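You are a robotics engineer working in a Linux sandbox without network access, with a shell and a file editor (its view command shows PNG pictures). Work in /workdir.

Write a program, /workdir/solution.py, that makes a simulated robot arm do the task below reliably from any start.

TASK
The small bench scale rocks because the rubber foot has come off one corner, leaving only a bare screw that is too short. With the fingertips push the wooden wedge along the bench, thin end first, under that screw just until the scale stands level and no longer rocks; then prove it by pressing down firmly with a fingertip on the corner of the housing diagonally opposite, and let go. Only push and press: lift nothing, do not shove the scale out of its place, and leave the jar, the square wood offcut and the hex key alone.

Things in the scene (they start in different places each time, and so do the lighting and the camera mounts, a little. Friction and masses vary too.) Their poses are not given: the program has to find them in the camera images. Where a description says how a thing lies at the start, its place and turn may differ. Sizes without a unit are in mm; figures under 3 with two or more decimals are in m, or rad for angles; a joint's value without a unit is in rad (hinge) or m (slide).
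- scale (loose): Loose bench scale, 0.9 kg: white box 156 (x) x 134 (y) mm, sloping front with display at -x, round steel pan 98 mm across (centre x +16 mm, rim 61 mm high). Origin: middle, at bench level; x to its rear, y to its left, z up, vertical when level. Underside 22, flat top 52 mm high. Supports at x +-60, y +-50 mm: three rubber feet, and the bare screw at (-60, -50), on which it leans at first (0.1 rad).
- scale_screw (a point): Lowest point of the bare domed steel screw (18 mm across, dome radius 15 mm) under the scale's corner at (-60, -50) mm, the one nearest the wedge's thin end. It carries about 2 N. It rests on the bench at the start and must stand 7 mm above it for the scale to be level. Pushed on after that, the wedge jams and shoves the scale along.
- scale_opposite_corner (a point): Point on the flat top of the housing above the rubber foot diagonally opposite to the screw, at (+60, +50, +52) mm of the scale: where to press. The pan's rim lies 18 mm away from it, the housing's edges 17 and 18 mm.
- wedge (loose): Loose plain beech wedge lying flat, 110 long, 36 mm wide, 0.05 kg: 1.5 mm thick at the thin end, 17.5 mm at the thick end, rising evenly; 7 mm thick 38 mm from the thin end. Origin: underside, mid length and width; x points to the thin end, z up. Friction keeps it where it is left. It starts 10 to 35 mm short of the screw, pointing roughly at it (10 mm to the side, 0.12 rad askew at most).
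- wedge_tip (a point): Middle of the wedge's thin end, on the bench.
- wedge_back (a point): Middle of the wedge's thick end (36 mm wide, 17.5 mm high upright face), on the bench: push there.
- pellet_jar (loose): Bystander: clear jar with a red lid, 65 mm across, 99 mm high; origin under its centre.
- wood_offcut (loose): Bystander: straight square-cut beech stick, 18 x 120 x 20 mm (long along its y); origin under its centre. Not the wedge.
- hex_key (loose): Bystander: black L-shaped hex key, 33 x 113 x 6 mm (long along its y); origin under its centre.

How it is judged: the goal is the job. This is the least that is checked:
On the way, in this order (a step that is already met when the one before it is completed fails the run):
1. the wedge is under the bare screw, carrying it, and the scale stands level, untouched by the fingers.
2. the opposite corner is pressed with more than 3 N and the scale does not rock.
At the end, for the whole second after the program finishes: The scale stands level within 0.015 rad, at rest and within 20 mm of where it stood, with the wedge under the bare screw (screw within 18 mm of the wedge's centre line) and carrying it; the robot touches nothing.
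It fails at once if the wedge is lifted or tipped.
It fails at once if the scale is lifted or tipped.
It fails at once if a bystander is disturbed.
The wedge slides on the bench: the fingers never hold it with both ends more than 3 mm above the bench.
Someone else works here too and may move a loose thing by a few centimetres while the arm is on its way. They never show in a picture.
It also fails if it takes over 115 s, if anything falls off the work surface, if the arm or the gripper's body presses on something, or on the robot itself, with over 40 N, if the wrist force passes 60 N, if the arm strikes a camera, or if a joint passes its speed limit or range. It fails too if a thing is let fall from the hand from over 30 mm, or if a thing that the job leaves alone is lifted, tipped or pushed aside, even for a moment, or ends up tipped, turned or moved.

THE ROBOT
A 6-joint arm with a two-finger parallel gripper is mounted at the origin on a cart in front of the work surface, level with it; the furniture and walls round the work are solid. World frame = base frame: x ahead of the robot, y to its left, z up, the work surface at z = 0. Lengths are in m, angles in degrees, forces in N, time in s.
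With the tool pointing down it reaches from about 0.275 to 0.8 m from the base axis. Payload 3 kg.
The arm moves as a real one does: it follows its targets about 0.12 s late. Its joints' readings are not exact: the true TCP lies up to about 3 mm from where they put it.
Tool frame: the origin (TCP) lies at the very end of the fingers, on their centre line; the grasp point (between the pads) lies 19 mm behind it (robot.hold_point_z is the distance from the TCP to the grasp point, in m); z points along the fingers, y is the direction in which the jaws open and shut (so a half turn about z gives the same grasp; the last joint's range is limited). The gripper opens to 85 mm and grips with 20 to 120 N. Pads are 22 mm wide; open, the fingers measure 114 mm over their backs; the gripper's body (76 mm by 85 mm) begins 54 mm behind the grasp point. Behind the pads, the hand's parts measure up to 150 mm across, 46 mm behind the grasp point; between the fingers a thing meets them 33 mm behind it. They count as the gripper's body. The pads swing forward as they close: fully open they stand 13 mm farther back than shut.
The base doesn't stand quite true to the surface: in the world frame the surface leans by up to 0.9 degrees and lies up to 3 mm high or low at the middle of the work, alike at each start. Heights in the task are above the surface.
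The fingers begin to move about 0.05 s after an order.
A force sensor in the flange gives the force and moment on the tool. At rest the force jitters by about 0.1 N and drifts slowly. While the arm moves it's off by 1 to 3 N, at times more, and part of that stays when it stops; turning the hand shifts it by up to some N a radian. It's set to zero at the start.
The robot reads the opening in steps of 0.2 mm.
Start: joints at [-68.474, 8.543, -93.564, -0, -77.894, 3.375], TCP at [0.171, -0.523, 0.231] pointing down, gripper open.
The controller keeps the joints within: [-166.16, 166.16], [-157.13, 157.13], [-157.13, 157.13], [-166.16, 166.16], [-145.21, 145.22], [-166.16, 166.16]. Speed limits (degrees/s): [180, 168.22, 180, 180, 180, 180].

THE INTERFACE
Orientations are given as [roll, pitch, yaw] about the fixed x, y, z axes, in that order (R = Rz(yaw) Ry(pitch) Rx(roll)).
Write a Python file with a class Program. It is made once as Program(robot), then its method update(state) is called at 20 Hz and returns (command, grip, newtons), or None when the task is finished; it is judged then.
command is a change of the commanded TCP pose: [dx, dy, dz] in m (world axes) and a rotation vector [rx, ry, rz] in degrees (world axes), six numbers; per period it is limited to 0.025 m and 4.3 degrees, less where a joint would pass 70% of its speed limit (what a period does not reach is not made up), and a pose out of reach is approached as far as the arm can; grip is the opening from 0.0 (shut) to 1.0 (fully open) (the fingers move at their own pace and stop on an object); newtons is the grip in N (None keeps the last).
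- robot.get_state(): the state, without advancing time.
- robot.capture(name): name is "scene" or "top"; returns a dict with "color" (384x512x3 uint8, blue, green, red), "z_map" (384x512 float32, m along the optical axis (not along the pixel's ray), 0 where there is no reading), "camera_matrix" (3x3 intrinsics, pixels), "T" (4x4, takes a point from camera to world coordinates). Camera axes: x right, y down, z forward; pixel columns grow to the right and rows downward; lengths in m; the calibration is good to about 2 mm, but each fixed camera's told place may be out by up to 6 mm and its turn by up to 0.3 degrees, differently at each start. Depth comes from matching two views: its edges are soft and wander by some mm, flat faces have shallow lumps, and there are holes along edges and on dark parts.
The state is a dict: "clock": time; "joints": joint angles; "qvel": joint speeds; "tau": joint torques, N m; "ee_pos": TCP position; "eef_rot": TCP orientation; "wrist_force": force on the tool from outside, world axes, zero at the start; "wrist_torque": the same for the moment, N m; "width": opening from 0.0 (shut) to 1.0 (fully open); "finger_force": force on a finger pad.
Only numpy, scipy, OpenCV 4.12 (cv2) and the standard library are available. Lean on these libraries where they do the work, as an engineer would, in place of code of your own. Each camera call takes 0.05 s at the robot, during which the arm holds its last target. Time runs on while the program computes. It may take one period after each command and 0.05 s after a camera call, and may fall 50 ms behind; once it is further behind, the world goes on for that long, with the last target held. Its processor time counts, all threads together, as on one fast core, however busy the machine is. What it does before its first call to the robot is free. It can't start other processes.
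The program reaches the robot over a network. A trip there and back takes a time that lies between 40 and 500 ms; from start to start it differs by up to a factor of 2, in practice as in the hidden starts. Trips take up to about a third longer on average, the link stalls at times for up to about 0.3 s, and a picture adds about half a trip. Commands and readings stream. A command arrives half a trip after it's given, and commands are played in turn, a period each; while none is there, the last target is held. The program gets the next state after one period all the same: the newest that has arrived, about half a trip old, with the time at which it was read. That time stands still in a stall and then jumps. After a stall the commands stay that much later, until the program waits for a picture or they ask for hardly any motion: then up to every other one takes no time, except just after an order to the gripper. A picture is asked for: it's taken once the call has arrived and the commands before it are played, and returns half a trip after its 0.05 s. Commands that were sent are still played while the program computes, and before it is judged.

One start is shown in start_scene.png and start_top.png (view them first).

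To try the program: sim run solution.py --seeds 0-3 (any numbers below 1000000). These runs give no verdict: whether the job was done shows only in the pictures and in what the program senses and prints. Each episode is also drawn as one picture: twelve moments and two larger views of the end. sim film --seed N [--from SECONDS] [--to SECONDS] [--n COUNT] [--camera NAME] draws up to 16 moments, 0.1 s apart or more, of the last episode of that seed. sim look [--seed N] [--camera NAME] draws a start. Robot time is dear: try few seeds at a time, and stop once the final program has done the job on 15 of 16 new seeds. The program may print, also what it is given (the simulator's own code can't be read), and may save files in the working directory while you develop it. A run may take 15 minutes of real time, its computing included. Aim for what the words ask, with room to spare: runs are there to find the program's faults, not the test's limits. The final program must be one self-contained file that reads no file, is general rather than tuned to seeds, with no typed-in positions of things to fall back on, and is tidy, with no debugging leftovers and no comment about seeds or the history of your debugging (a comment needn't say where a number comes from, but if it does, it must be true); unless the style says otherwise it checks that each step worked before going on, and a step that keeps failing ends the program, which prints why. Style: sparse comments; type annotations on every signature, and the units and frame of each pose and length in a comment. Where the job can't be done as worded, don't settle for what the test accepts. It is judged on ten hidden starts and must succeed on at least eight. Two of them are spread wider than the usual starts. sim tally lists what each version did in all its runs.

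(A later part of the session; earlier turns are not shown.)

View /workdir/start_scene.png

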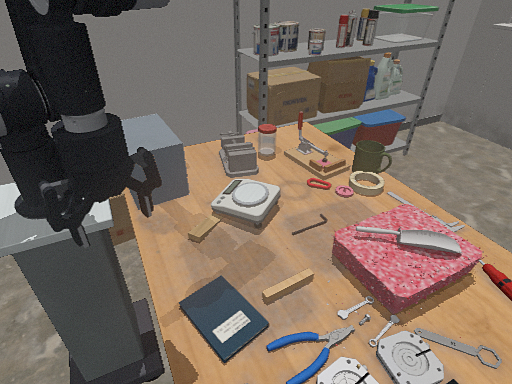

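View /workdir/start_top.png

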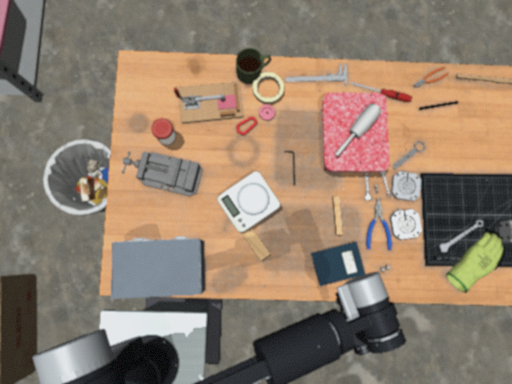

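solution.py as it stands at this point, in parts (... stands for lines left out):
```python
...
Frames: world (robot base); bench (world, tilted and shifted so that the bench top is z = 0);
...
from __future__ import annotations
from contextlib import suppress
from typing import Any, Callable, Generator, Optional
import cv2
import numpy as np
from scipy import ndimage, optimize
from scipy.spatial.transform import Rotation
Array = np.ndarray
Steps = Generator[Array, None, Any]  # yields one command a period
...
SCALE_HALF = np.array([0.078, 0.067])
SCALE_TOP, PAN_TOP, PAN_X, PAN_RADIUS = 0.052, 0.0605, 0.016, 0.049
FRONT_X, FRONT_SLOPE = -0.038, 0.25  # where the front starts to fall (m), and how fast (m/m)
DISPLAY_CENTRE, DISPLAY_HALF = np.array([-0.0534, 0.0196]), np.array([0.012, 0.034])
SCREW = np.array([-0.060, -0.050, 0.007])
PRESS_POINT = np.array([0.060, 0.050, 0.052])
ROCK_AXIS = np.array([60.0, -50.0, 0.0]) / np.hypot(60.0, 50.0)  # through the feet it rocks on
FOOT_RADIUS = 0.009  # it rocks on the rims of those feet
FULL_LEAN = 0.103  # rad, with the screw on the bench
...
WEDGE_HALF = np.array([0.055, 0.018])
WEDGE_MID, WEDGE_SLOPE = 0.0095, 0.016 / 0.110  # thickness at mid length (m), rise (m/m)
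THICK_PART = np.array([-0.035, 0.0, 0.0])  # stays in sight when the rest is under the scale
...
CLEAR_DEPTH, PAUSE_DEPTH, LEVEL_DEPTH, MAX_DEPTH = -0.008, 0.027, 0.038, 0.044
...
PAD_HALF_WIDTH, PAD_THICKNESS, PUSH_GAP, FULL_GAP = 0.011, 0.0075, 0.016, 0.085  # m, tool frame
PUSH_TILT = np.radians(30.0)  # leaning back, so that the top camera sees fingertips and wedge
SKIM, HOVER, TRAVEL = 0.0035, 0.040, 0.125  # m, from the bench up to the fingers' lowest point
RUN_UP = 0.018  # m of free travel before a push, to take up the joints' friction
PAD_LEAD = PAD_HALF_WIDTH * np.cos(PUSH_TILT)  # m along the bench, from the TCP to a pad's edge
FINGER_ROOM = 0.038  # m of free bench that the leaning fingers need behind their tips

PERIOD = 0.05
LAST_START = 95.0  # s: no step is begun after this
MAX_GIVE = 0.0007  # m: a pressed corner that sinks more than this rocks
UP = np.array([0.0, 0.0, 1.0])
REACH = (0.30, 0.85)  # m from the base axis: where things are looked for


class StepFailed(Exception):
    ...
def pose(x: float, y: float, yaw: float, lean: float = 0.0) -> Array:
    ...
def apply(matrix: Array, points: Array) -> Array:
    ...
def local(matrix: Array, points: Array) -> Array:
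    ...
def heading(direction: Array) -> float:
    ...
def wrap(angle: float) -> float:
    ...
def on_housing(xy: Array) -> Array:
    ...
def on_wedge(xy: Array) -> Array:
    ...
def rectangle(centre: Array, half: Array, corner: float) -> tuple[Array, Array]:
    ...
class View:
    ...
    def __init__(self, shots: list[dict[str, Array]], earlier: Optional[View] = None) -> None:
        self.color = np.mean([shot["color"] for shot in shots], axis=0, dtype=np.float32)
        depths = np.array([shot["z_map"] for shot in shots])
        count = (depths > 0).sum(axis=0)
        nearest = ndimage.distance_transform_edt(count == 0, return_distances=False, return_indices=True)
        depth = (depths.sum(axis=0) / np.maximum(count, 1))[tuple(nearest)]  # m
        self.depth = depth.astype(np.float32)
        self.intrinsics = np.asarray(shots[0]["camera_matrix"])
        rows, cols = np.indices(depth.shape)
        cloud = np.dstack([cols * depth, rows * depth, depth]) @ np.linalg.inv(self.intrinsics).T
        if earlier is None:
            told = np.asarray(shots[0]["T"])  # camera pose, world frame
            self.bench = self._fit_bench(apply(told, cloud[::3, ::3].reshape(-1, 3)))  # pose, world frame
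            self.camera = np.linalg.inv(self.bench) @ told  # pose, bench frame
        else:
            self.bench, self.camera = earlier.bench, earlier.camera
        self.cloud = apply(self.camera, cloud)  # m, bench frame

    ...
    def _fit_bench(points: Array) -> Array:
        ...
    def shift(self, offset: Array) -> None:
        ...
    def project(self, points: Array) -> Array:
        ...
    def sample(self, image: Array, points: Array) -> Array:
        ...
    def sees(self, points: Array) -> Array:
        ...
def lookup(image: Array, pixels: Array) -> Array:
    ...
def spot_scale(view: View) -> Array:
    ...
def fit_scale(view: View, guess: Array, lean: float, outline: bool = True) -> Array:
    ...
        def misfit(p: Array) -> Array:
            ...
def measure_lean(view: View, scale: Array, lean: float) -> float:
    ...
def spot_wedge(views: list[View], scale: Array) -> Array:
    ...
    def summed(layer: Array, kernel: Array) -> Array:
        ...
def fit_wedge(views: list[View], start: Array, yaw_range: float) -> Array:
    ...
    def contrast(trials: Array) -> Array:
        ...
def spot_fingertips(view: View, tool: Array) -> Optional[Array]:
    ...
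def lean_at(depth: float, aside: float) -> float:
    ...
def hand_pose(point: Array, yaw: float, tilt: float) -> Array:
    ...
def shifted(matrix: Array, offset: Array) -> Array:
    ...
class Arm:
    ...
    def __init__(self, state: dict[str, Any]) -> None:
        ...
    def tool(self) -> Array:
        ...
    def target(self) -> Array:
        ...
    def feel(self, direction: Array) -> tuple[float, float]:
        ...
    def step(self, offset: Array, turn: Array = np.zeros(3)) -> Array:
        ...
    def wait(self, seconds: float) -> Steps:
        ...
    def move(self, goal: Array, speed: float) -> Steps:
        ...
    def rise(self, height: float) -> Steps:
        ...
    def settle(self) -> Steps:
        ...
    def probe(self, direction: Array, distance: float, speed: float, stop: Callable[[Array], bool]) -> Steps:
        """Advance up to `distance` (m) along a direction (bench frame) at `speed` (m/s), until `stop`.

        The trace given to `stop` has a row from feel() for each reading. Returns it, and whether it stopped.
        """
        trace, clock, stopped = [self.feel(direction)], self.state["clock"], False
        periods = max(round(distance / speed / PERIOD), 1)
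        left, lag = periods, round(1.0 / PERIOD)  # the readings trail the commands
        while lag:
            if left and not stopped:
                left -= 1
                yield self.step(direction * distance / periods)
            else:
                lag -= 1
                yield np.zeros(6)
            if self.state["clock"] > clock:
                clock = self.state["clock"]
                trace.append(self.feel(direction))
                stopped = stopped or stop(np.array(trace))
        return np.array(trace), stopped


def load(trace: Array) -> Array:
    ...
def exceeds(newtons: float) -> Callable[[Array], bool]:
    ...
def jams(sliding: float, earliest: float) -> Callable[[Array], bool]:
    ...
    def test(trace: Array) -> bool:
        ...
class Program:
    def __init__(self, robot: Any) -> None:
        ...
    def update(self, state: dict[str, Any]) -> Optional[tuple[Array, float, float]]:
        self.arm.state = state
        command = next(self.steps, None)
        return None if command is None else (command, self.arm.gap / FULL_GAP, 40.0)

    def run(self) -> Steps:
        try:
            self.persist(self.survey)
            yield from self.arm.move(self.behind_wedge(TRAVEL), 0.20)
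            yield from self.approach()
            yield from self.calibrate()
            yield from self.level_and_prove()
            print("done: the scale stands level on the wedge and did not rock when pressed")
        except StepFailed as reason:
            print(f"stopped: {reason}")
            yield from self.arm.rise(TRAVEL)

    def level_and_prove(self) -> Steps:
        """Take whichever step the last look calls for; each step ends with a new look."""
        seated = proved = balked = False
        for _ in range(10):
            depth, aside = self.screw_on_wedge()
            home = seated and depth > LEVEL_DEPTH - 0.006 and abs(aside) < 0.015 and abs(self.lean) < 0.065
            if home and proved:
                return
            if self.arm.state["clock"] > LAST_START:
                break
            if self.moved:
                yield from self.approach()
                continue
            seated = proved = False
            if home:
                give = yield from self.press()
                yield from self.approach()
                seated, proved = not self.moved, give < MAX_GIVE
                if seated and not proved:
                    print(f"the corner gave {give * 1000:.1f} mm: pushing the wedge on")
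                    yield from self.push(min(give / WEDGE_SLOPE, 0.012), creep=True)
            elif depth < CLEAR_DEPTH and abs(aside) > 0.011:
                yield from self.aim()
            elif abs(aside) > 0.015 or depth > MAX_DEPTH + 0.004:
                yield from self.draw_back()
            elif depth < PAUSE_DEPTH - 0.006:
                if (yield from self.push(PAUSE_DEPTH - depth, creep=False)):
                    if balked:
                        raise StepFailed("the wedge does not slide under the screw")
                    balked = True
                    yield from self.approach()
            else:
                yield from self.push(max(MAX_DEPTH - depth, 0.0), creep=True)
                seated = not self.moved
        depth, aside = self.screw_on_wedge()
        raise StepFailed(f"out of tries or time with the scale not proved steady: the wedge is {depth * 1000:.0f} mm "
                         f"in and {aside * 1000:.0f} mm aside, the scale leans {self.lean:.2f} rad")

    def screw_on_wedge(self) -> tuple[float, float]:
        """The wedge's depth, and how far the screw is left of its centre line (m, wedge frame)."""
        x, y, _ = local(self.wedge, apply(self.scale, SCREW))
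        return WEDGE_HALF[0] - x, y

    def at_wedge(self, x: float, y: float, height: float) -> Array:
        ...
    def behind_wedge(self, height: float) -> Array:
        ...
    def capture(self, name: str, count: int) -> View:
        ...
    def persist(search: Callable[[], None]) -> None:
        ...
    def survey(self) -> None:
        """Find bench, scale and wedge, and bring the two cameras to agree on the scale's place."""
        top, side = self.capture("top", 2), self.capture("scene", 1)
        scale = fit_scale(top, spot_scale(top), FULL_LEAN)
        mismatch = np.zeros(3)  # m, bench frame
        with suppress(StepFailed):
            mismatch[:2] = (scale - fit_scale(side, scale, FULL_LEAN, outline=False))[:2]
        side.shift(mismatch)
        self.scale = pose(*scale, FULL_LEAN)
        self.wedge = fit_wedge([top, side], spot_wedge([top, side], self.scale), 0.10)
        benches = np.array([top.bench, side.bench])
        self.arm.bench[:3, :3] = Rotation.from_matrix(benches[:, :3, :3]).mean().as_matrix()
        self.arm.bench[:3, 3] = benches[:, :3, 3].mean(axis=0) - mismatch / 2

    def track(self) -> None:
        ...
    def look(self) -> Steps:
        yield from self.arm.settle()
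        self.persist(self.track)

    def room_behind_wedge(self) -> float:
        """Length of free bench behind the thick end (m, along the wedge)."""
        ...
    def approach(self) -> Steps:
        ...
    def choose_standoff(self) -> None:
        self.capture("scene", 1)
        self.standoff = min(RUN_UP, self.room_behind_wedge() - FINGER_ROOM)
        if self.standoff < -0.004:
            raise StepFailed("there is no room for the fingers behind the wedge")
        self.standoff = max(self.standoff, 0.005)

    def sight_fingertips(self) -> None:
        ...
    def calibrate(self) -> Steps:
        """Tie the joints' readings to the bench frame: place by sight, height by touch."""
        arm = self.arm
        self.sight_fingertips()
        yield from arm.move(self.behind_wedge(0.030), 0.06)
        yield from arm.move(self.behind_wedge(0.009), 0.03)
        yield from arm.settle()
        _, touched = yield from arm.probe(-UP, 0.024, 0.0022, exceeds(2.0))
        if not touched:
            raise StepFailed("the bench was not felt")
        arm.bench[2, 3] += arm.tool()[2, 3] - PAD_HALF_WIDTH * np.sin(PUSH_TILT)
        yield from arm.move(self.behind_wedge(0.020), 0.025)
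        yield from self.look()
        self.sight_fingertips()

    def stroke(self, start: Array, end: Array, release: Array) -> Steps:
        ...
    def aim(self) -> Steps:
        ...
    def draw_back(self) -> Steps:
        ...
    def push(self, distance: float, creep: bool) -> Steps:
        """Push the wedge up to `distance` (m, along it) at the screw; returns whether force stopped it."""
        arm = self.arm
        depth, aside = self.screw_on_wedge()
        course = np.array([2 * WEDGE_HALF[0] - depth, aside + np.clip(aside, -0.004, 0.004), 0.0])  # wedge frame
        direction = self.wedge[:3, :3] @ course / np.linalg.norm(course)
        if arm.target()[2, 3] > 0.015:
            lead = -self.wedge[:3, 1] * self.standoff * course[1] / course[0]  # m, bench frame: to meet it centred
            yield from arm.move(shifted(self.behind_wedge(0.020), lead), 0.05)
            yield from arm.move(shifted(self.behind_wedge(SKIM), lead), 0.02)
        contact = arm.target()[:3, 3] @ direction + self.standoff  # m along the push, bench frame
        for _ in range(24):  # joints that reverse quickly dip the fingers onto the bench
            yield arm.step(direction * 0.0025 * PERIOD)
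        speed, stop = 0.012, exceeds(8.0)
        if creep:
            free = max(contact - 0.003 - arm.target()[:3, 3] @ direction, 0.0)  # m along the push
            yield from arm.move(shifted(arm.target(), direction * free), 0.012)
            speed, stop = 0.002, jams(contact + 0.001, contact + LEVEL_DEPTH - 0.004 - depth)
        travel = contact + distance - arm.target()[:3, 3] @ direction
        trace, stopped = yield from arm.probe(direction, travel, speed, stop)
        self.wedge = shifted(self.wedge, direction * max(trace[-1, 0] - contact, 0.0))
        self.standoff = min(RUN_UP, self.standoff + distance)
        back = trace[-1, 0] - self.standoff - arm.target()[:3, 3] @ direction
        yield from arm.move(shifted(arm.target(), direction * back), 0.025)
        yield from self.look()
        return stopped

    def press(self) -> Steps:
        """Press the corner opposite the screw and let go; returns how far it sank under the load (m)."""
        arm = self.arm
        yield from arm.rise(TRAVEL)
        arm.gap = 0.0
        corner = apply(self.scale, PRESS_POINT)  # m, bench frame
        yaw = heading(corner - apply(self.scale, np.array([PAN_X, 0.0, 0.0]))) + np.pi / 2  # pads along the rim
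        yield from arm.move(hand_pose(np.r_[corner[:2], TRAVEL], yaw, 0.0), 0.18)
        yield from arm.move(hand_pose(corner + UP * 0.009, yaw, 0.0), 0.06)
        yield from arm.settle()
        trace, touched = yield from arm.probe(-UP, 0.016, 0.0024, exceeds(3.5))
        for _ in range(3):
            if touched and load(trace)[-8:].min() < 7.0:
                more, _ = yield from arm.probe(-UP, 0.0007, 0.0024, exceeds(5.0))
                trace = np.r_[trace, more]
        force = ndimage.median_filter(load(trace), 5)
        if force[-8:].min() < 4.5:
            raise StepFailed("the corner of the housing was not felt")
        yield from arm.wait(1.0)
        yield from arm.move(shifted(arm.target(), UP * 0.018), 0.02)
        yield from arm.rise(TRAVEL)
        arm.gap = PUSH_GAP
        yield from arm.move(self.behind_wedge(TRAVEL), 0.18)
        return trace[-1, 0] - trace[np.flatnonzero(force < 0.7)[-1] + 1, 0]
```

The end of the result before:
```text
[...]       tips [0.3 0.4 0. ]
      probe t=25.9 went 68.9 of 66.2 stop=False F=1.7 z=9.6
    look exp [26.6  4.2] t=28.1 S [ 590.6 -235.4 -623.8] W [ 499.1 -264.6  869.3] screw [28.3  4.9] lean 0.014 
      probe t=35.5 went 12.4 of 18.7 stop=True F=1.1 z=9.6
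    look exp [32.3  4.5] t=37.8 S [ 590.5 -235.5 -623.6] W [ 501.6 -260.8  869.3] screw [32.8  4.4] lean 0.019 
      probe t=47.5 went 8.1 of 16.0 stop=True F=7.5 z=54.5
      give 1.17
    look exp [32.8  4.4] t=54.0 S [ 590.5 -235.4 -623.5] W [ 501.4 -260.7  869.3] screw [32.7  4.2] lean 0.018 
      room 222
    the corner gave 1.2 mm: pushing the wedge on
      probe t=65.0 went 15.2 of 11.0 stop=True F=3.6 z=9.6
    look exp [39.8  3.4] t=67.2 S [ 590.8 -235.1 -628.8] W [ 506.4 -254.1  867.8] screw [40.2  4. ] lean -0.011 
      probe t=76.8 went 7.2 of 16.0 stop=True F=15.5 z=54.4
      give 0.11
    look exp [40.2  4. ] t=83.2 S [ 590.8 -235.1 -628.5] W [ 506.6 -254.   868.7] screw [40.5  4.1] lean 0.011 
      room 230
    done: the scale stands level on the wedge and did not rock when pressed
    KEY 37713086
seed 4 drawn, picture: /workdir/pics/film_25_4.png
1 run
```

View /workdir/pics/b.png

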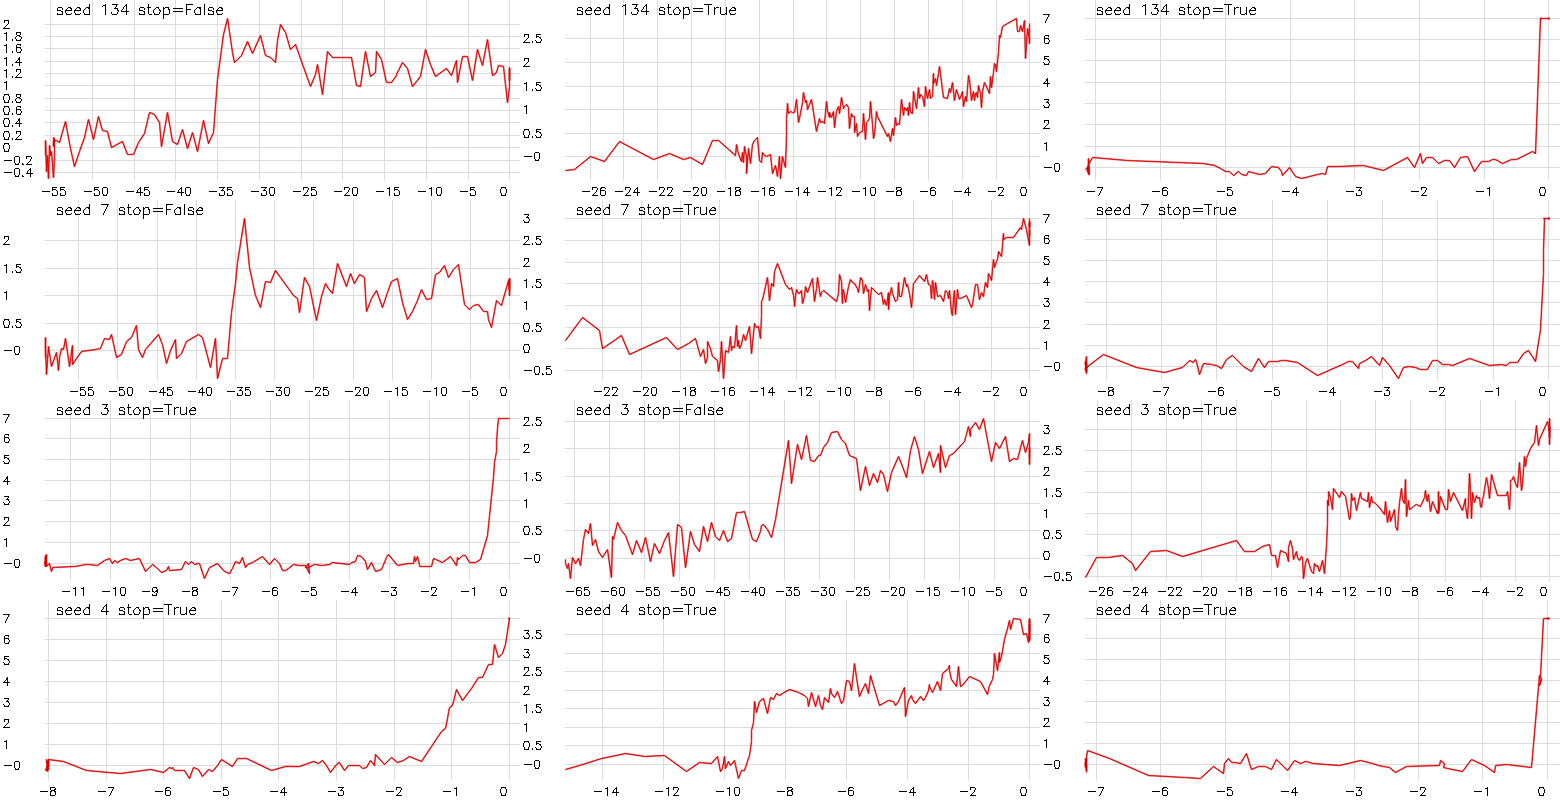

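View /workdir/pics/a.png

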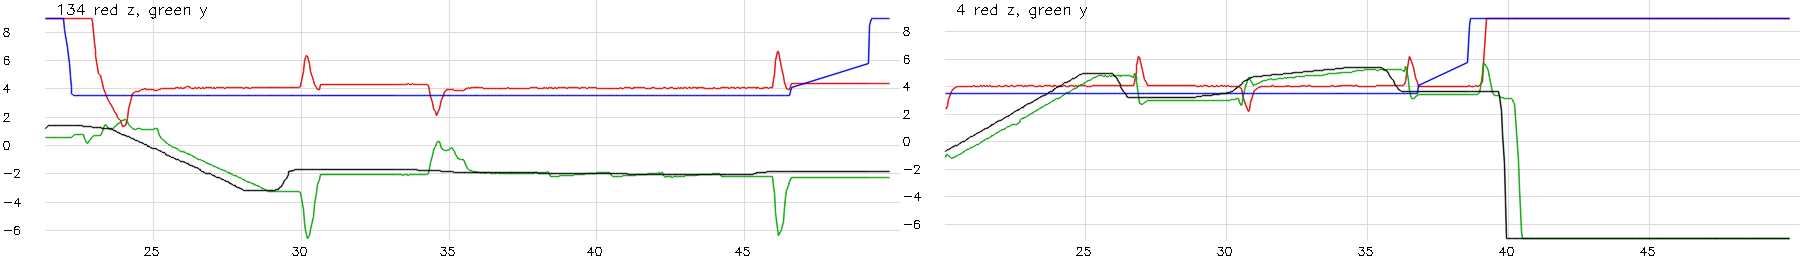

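```bash
cd /workdir; cat > build3.py <<'E'
s=open('solution.py').read()
def rep(a,b):
    global s
    assert s.count(a)==1,a
    s=s.replace(a,b)
rep('''        for _ in range(24):  # joints that reverse quickly dip the fingers onto the bench
            yield arm.step(direction * 0.0025 * PERIOD)
''','''        yield from arm.settle()
        for _ in range(30):  # start slowly: joints that reverse quickly dip the fingers onto the bench
            yield arm.step(direction * 0.002 * PERIOD)
''')
rep("round(1.0 / PERIOD)  # the readings","round(1.2 / PERIOD)  # the readings")
rep("LAST_START = 95.0  # s: no step is begun after this","LAST_PUSH, LAST_PRESS, LAST_LOOK = 90.0, 101.0, 105.0  # s: the latest that each may begin")
rep('''["clock"] > LAST_START:''','''["clock"] > (LAST_PRESS if home else LAST_PUSH):''')
rep('''                give = yield from self.press()
''','''                give = yield from self.press()  # m
                if self.arm.state["clock"] > LAST_LOOK:
                    if give < MAX_GIVE:
                        return
                    break
                yield from self.arm.move(self.behind_wedge(TRAVEL), 0.18)
''')
rep('''        yield from arm.move(self.behind_wedge(TRAVEL), 0.18)
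''','')
rep('''        raise StepFailed(f"out of tries or time with the scale not proved steady: the wedge is {depth * 1000:.0f} mm "
                         f"in and {aside * 1000:.0f} mm aside, the scale leans {self.lean:.2f} rad")''','''        raise StepFailed(f"out of tries or time before the proof: the wedge is {depth * 1000:.0f} mm in "
                         f"and {aside * 1000:.0f} mm aside, the scale leans {self.lean:.2f} rad")''')
rep('''        course = np.array([2 * WEDGE_HALF[0] - depth, aside + np.clip(aside, -0.004, 0.004), 0.0])  # wedge frame
''','''        # m, wedge frame: from the thick end to just past the screw's side, which centres the screw
        course = np.array([2 * WEDGE_HALF[0] - depth, aside + np.clip(aside, -0.004, 0.004), 0.0])
''')
rep("  # m, bench frame: to meet it centred","  # m, bench frame")
rep("self.arm.gap / FULL_GAP","self.arm.gap / FULL_GAP")
open('solution.py','w').write(s)
E
python3 build3.py; python3 -m pyflakes solution.py; awk 'length>112{print FILENAME": "FNR": "length}' solution.py; sed -n 1,50p solution.py; sim film --seed 129 --n 2 --camera scene;  sim film --seed 129 --from 12 --to 24 --n 4 --camera top
```

```text
"""Level a rocking bench scale by pushing a wedge under its bare screw, then press to prove it.

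Lengths are in m, angles in rad, forces in N and times in s unless a comment says otherwise.
Frames: world (robot base); bench (world, tilted and shifted so that the bench top is z = 0);
scale and wedge (as in the task); tool (origin at the TCP). A pose is a 4x4 matrix.
"""
from __future__ import annotations

from contextlib import suppress
from typing import Any, Callable, Generator, Optional

import cv2
import numpy as np
from scipy import ndimage, optimize
from scipy.spatial.transform import Rotation

Array = np.ndarray
Steps = Generator[Array, None, Any]  # yields one command a period

# Scale, m, scale frame.
SCALE_HALF = np.array([0.078, 0.067])
SCALE_TOP, PAN_TOP, PAN_X, PAN_RADIUS = 0.052, 0.0605, 0.016, 0.049
FRONT_X, FRONT_SLOPE = -0.038, 0.25  # where the front starts to fall (m), and how fast (m/m)
DISPLAY_CENTRE, DISPLAY_HALF = np.array([-0.0534, 0.0196]), np.array([0.012, 0.034])
SCREW = np.array([-0.060, -0.050, 0.007])
PRESS_POINT = np.array([0.060, 0.050, 0.052])
ROCK_AXIS = np.array([60.0, -50.0, 0.0]) / np.hypot(60.0, 50.0)  # through the feet it rocks on
FOOT_RADIUS = 0.009  # it rocks on the rims of those feet
FULL_LEAN = 0.103  # rad, with the screw on the bench

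# Wedge, m, wedge frame.
WEDGE_HALF = np.array([0.055, 0.018])
WEDGE_MID, WEDGE_SLOPE = 0.0095, 0.016 / 0.110  # thickness at mid length (m), rise (m/m)
THICK_PART = np.array([-0.035, 0.0, 0.0])  # stays in sight when the rest is under the scale
# "Depth" is how far the thin end is past the screw, m along the wedge.
CLEAR_DEPTH, PAUSE_DEPTH, LEVEL_DEPTH, MAX_DEPTH = -0.008, 0.027, 0.038, 0.044

# Hand.
PAD_HALF_WIDTH, PAD_THICKNESS, PUSH_GAP, FULL_GAP = 0.011, 0.0075, 0.016, 0.085  # m, tool frame
PUSH_TILT = np.radians(30.0)  # leaning back, so that the top camera sees fingertips and wedge
SKIM, HOVER, TRAVEL = 0.0035, 0.040, 0.125  # m, from the bench up to the fingers' lowest point
RUN_UP = 0.018  # m of free travel before a push, to take up the joints' friction
PAD_LEAD = PAD_HALF_WIDTH * np.cos(PUSH_TILT)  # m along the bench, from the TCP to a pad's edge
FINGER_ROOM = 0.038  # m of free bench that the leaning fingers need behind their tips

PERIOD = 0.05
LAST_PUSH, LAST_PRESS, LAST_LOOK = 90.0, 101.0, 105.0  # s: the latest that each may begin
MAX_GIVE = 0.0007  # m: a pressed corner that sinks more than this rocks
UP = np.array([0.0, 0.0, 1.0])
REACH = (0.30, 0.85)  # m from the base axis: where things are looked for
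picture: /workdir/pics/part_0_129.png
picture: /workdir/pics/part_1_129.png
```

View /workdir/pics/part_1_129.png

```bash
cd /workdir; cat > t10.py <<'E'
import pickle,sys,cv2,numpy as np
r=[]
for i in sys.argv[1:]:
    R=pickle.load(open(f'data/r{i}.pkl','rb'));T=[c['color'][200:320,220:380] for n,c in R['shots'] if n=='scene']
    r.append(cv2.resize(np.hstack([T[0],T[-1],(128+2*(T[-1].astype(int)-T[0])).clip(0,255).astype(np.uint8)]),None,fx=3,fy=3))
cv2.imwrite('pics/b.png',np.vstack(r))
E
python3 t10.py 129 115
```

View /workdir/pics/b.png

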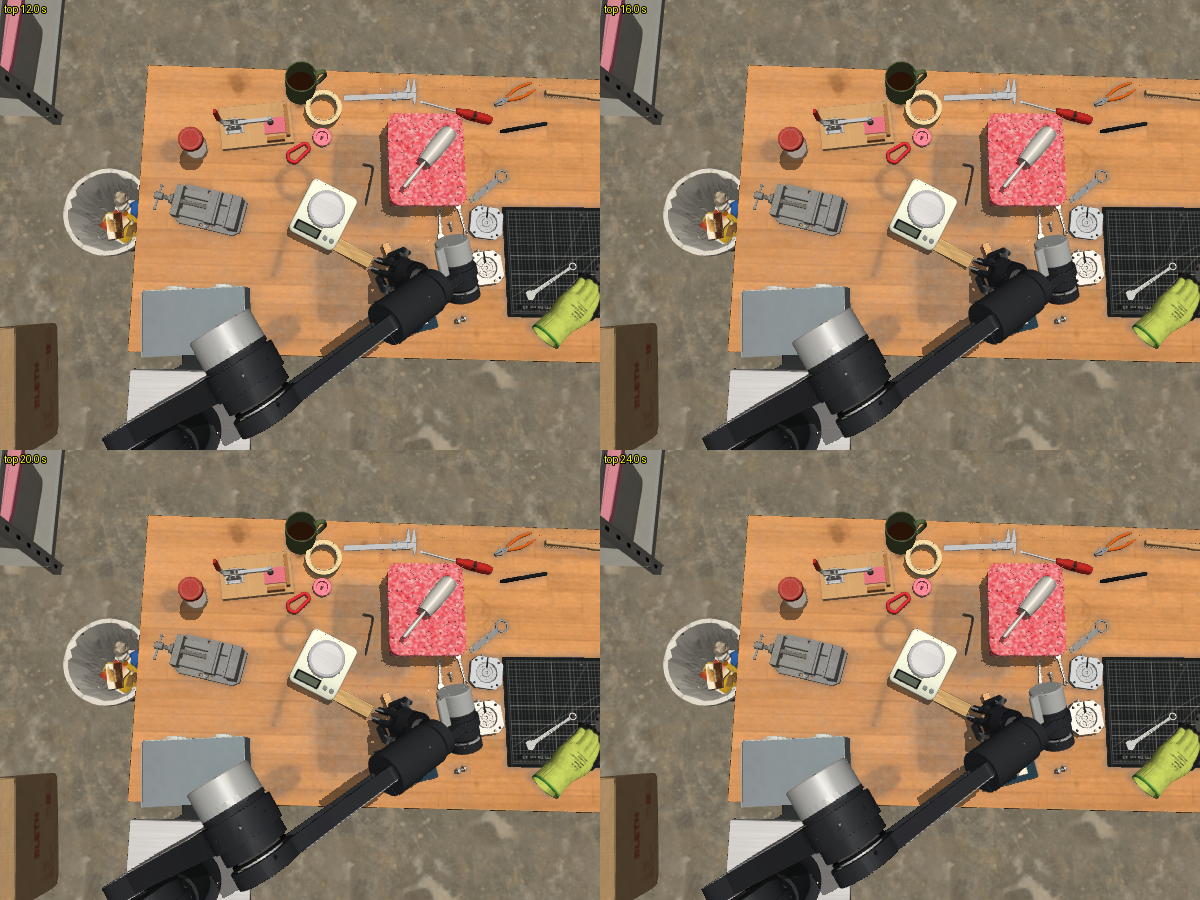

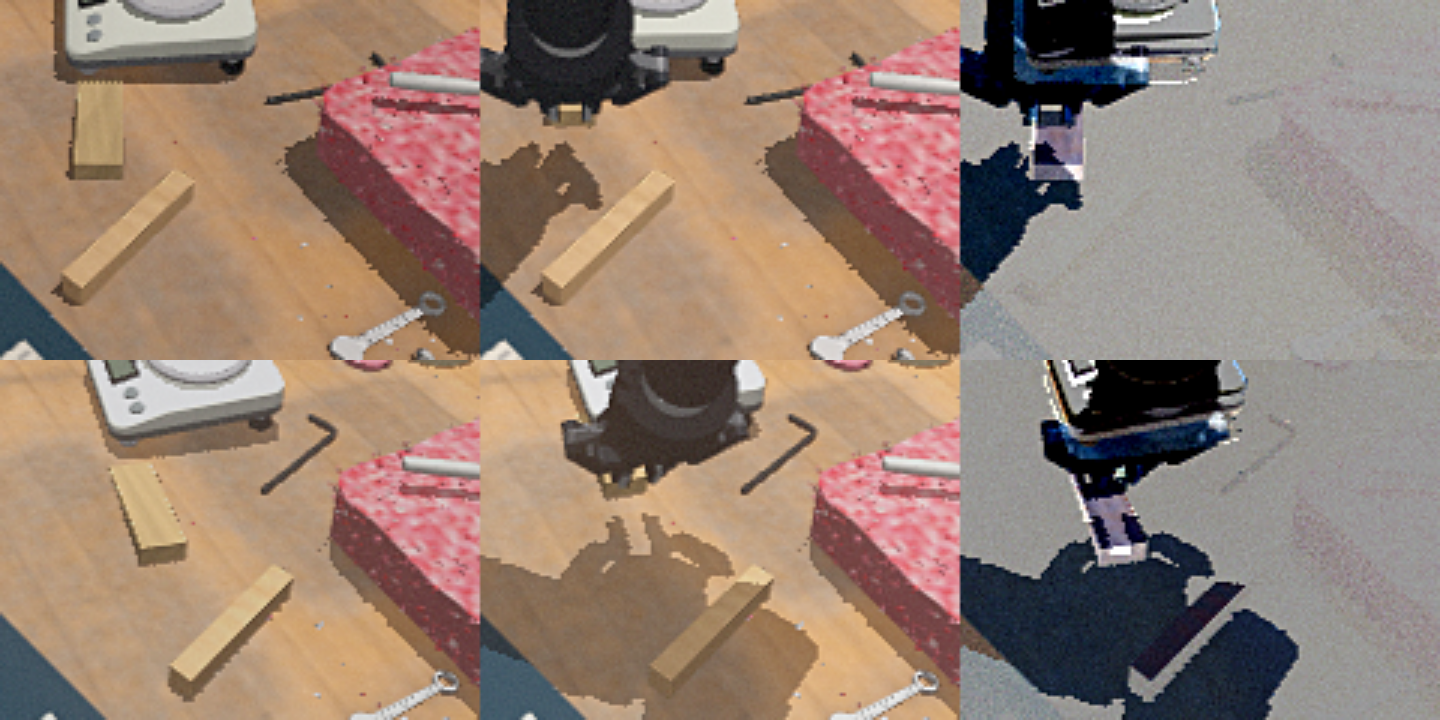

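```bash
cd /workdir; cat > build4.py <<'E'
s=open('solution.py').read()
def rep(a,b):
    global s
    assert s.count(a)==1,a
    s=s.replace(a,b)
rep("FINGER_ROOM = 0.038","FINGER_ROOM = 0.036")
rep("max(self.standoff, 0.005)","max(self.standoff, 0.006)")
rep('''            yield from self.level_and_prove()
            print("done: the scale stands level on the wedge and did not rock when pressed")
''','''            stood = self.scale[:2, 3]  # m, bench frame
            give = yield from self.level_and_prove()  # m
            shift = np.linalg.norm(self.scale[:2, 3] - stood)  # m
            print(f"done: {self.describe()}; the pressed corner gave {give * 1000:.1f} mm, "
                  f"and the scale is {shift * 1000:.1f} mm from where it stood")
''')
rep('''"""Take whichever step the last look calls for; each step ends with a new look."""
''','''"""Take whichever step the last look calls for; returns the corner's give (m) in the proof."""
        give = np.inf
''')
rep('''            if home and proved:
                return
''','''            if home and proved:
                return give
''')
rep('''                    if give < MAX_GIVE:
                        return
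''','''                    if give < MAX_GIVE:
                        return give
''')
a=s.index('''        depth, aside = self.screw_on_wedge()
        raise StepFailed(f"out of''');b=s.index("    def screw_on_wedge")
s=s[:a]+'''        raise StepFailed(f"out of tries or time before the proof: {self.describe()}, "
                         f"and the scale leans {self.lean:.2f} rad")

    def describe(self) -> str:
        depth, aside = self.screw_on_wedge()
        return f"the screw is {depth * 1000:.0f} mm up the wedge and {abs(aside) * 1000:.0f} mm off its middle"

'''+s[b:]
rep('''        self.persist(self.track)
''','''        self.persist(self.track)
        if self.moved:
            print(f"something has moved: {self.describe()}")
''')
open('solution.py','w').write(s)
E
python3 build4.py; python3 -m pyflakes solution.py; sim run solution.py --seeds 2000-2007
```

```text
seed 2000: ran (69.23 s, 4.08 s of it while the program computed)
  peaks (forces smoothed over 0.04 s; joint_speed as a share of its limit): {'wrist_N': 16.18, 'joint_speed': 0.3}
  printed:
    done: the screw is 42 mm up the wedge and 5 mm off its middle; the pressed corner gave 0.2 mm, and the scale is 0.6 mm from where it stood
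seed 2001: ran (11.3 s, 1.38 s of it while the program computed)
  peaks (forces smoothed over 0.04 s; joint_speed as a share of its limit): {'wrist_N': 0.96, 'joint_speed': 0.29}
  printed:
    stopped: there is no room for the fingers behind the wedge
seed 2002: ran (5.86 s)
  peaks (forces smoothed over 0.04 s; joint_speed as a share of its limit): {'wrist_N': 0.03, 'joint_speed': 0.0}
  printed:
    stopped: the scale is not to be seen
seed 2003: ran (77.88 s, 4.83 s of it while the program computed)
  peaks (forces smoothed over 0.04 s; joint_speed as a share of its limit): {'wrist_N': 17.49, 'joint_speed': 0.25}
  printed:
    done: the screw is 40 mm up the wedge and 1 mm off its middle; the pressed corner gave 0.1 mm, and the scale is 0.4 mm from where it stood
seed 2004: ran (66.4 s, 4.12 s of it while the program computed)
  peaks (forces smoothed over 0.04 s; joint_speed as a share of its limit): {'wrist_N': 14.19, 'joint_speed': 0.22}
  printed:
    done: the screw is 41 mm up the wedge and 0 mm off its middle; the pressed corner gave 0.1 mm, and the scale is 0.5 mm from where it stood
seed 2005: ran (76.93 s, 4.82 s of it while the program computed)
  peaks (forces smoothed over 0.04 s; joint_speed as a share of its limit): {'wrist_N': 17.49, 'joint_speed': 0.28}
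  printed:
    done: the screw is 40 mm up the wedge and 1 mm off its middle; the pressed corner gave 0.2 mm, and the scale is 0.8 mm from where it stood
seed 2006: ran (68.39 s, 4.17 s of it while the program computed)
  peaks (forces smoothed over 0.04 s; joint_speed as a share of its limit): {'wrist_N': 22.8, 'joint_speed': 0.29}
  printed:
    done: the screw is 39 mm up the wedge and 0 mm off its middle; the pressed corner gave 0.2 mm, and the scale is 0.2 mm from where it stood
seed 2007: ran (69.3 s, 4.1 s of it while the program computed)
  peaks (forces smoothed over 0.04 s; joint_speed as a share of its limit): {'wrist_N': 20.32, 'joint_speed': 0.27}
  printed:
    done: the screw is 40 mm up the wedge and 1 mm off its middle; the pressed corner gave 0.1 mm, and the scale is 0.4 mm from where it stood
seed 2000 drawn, picture: /workdir/pics/film_33_2000.png
seed 2001 drawn, picture: /workdir/pics/film_33_2001.png
seed 2003 drawn, picture: /workdir/pics/film_33_2003.png
seed 2004 drawn, picture: /workdir/pics/film_33_2004.png
seed 2005 drawn, picture: /workdir/pics/film_33_2005.png
seed 2006 drawn, picture: /workdir/pics/film_33_2006.png
seed 2007 drawn, picture: /workdir/pics/film_33_2007.png
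8 run
```

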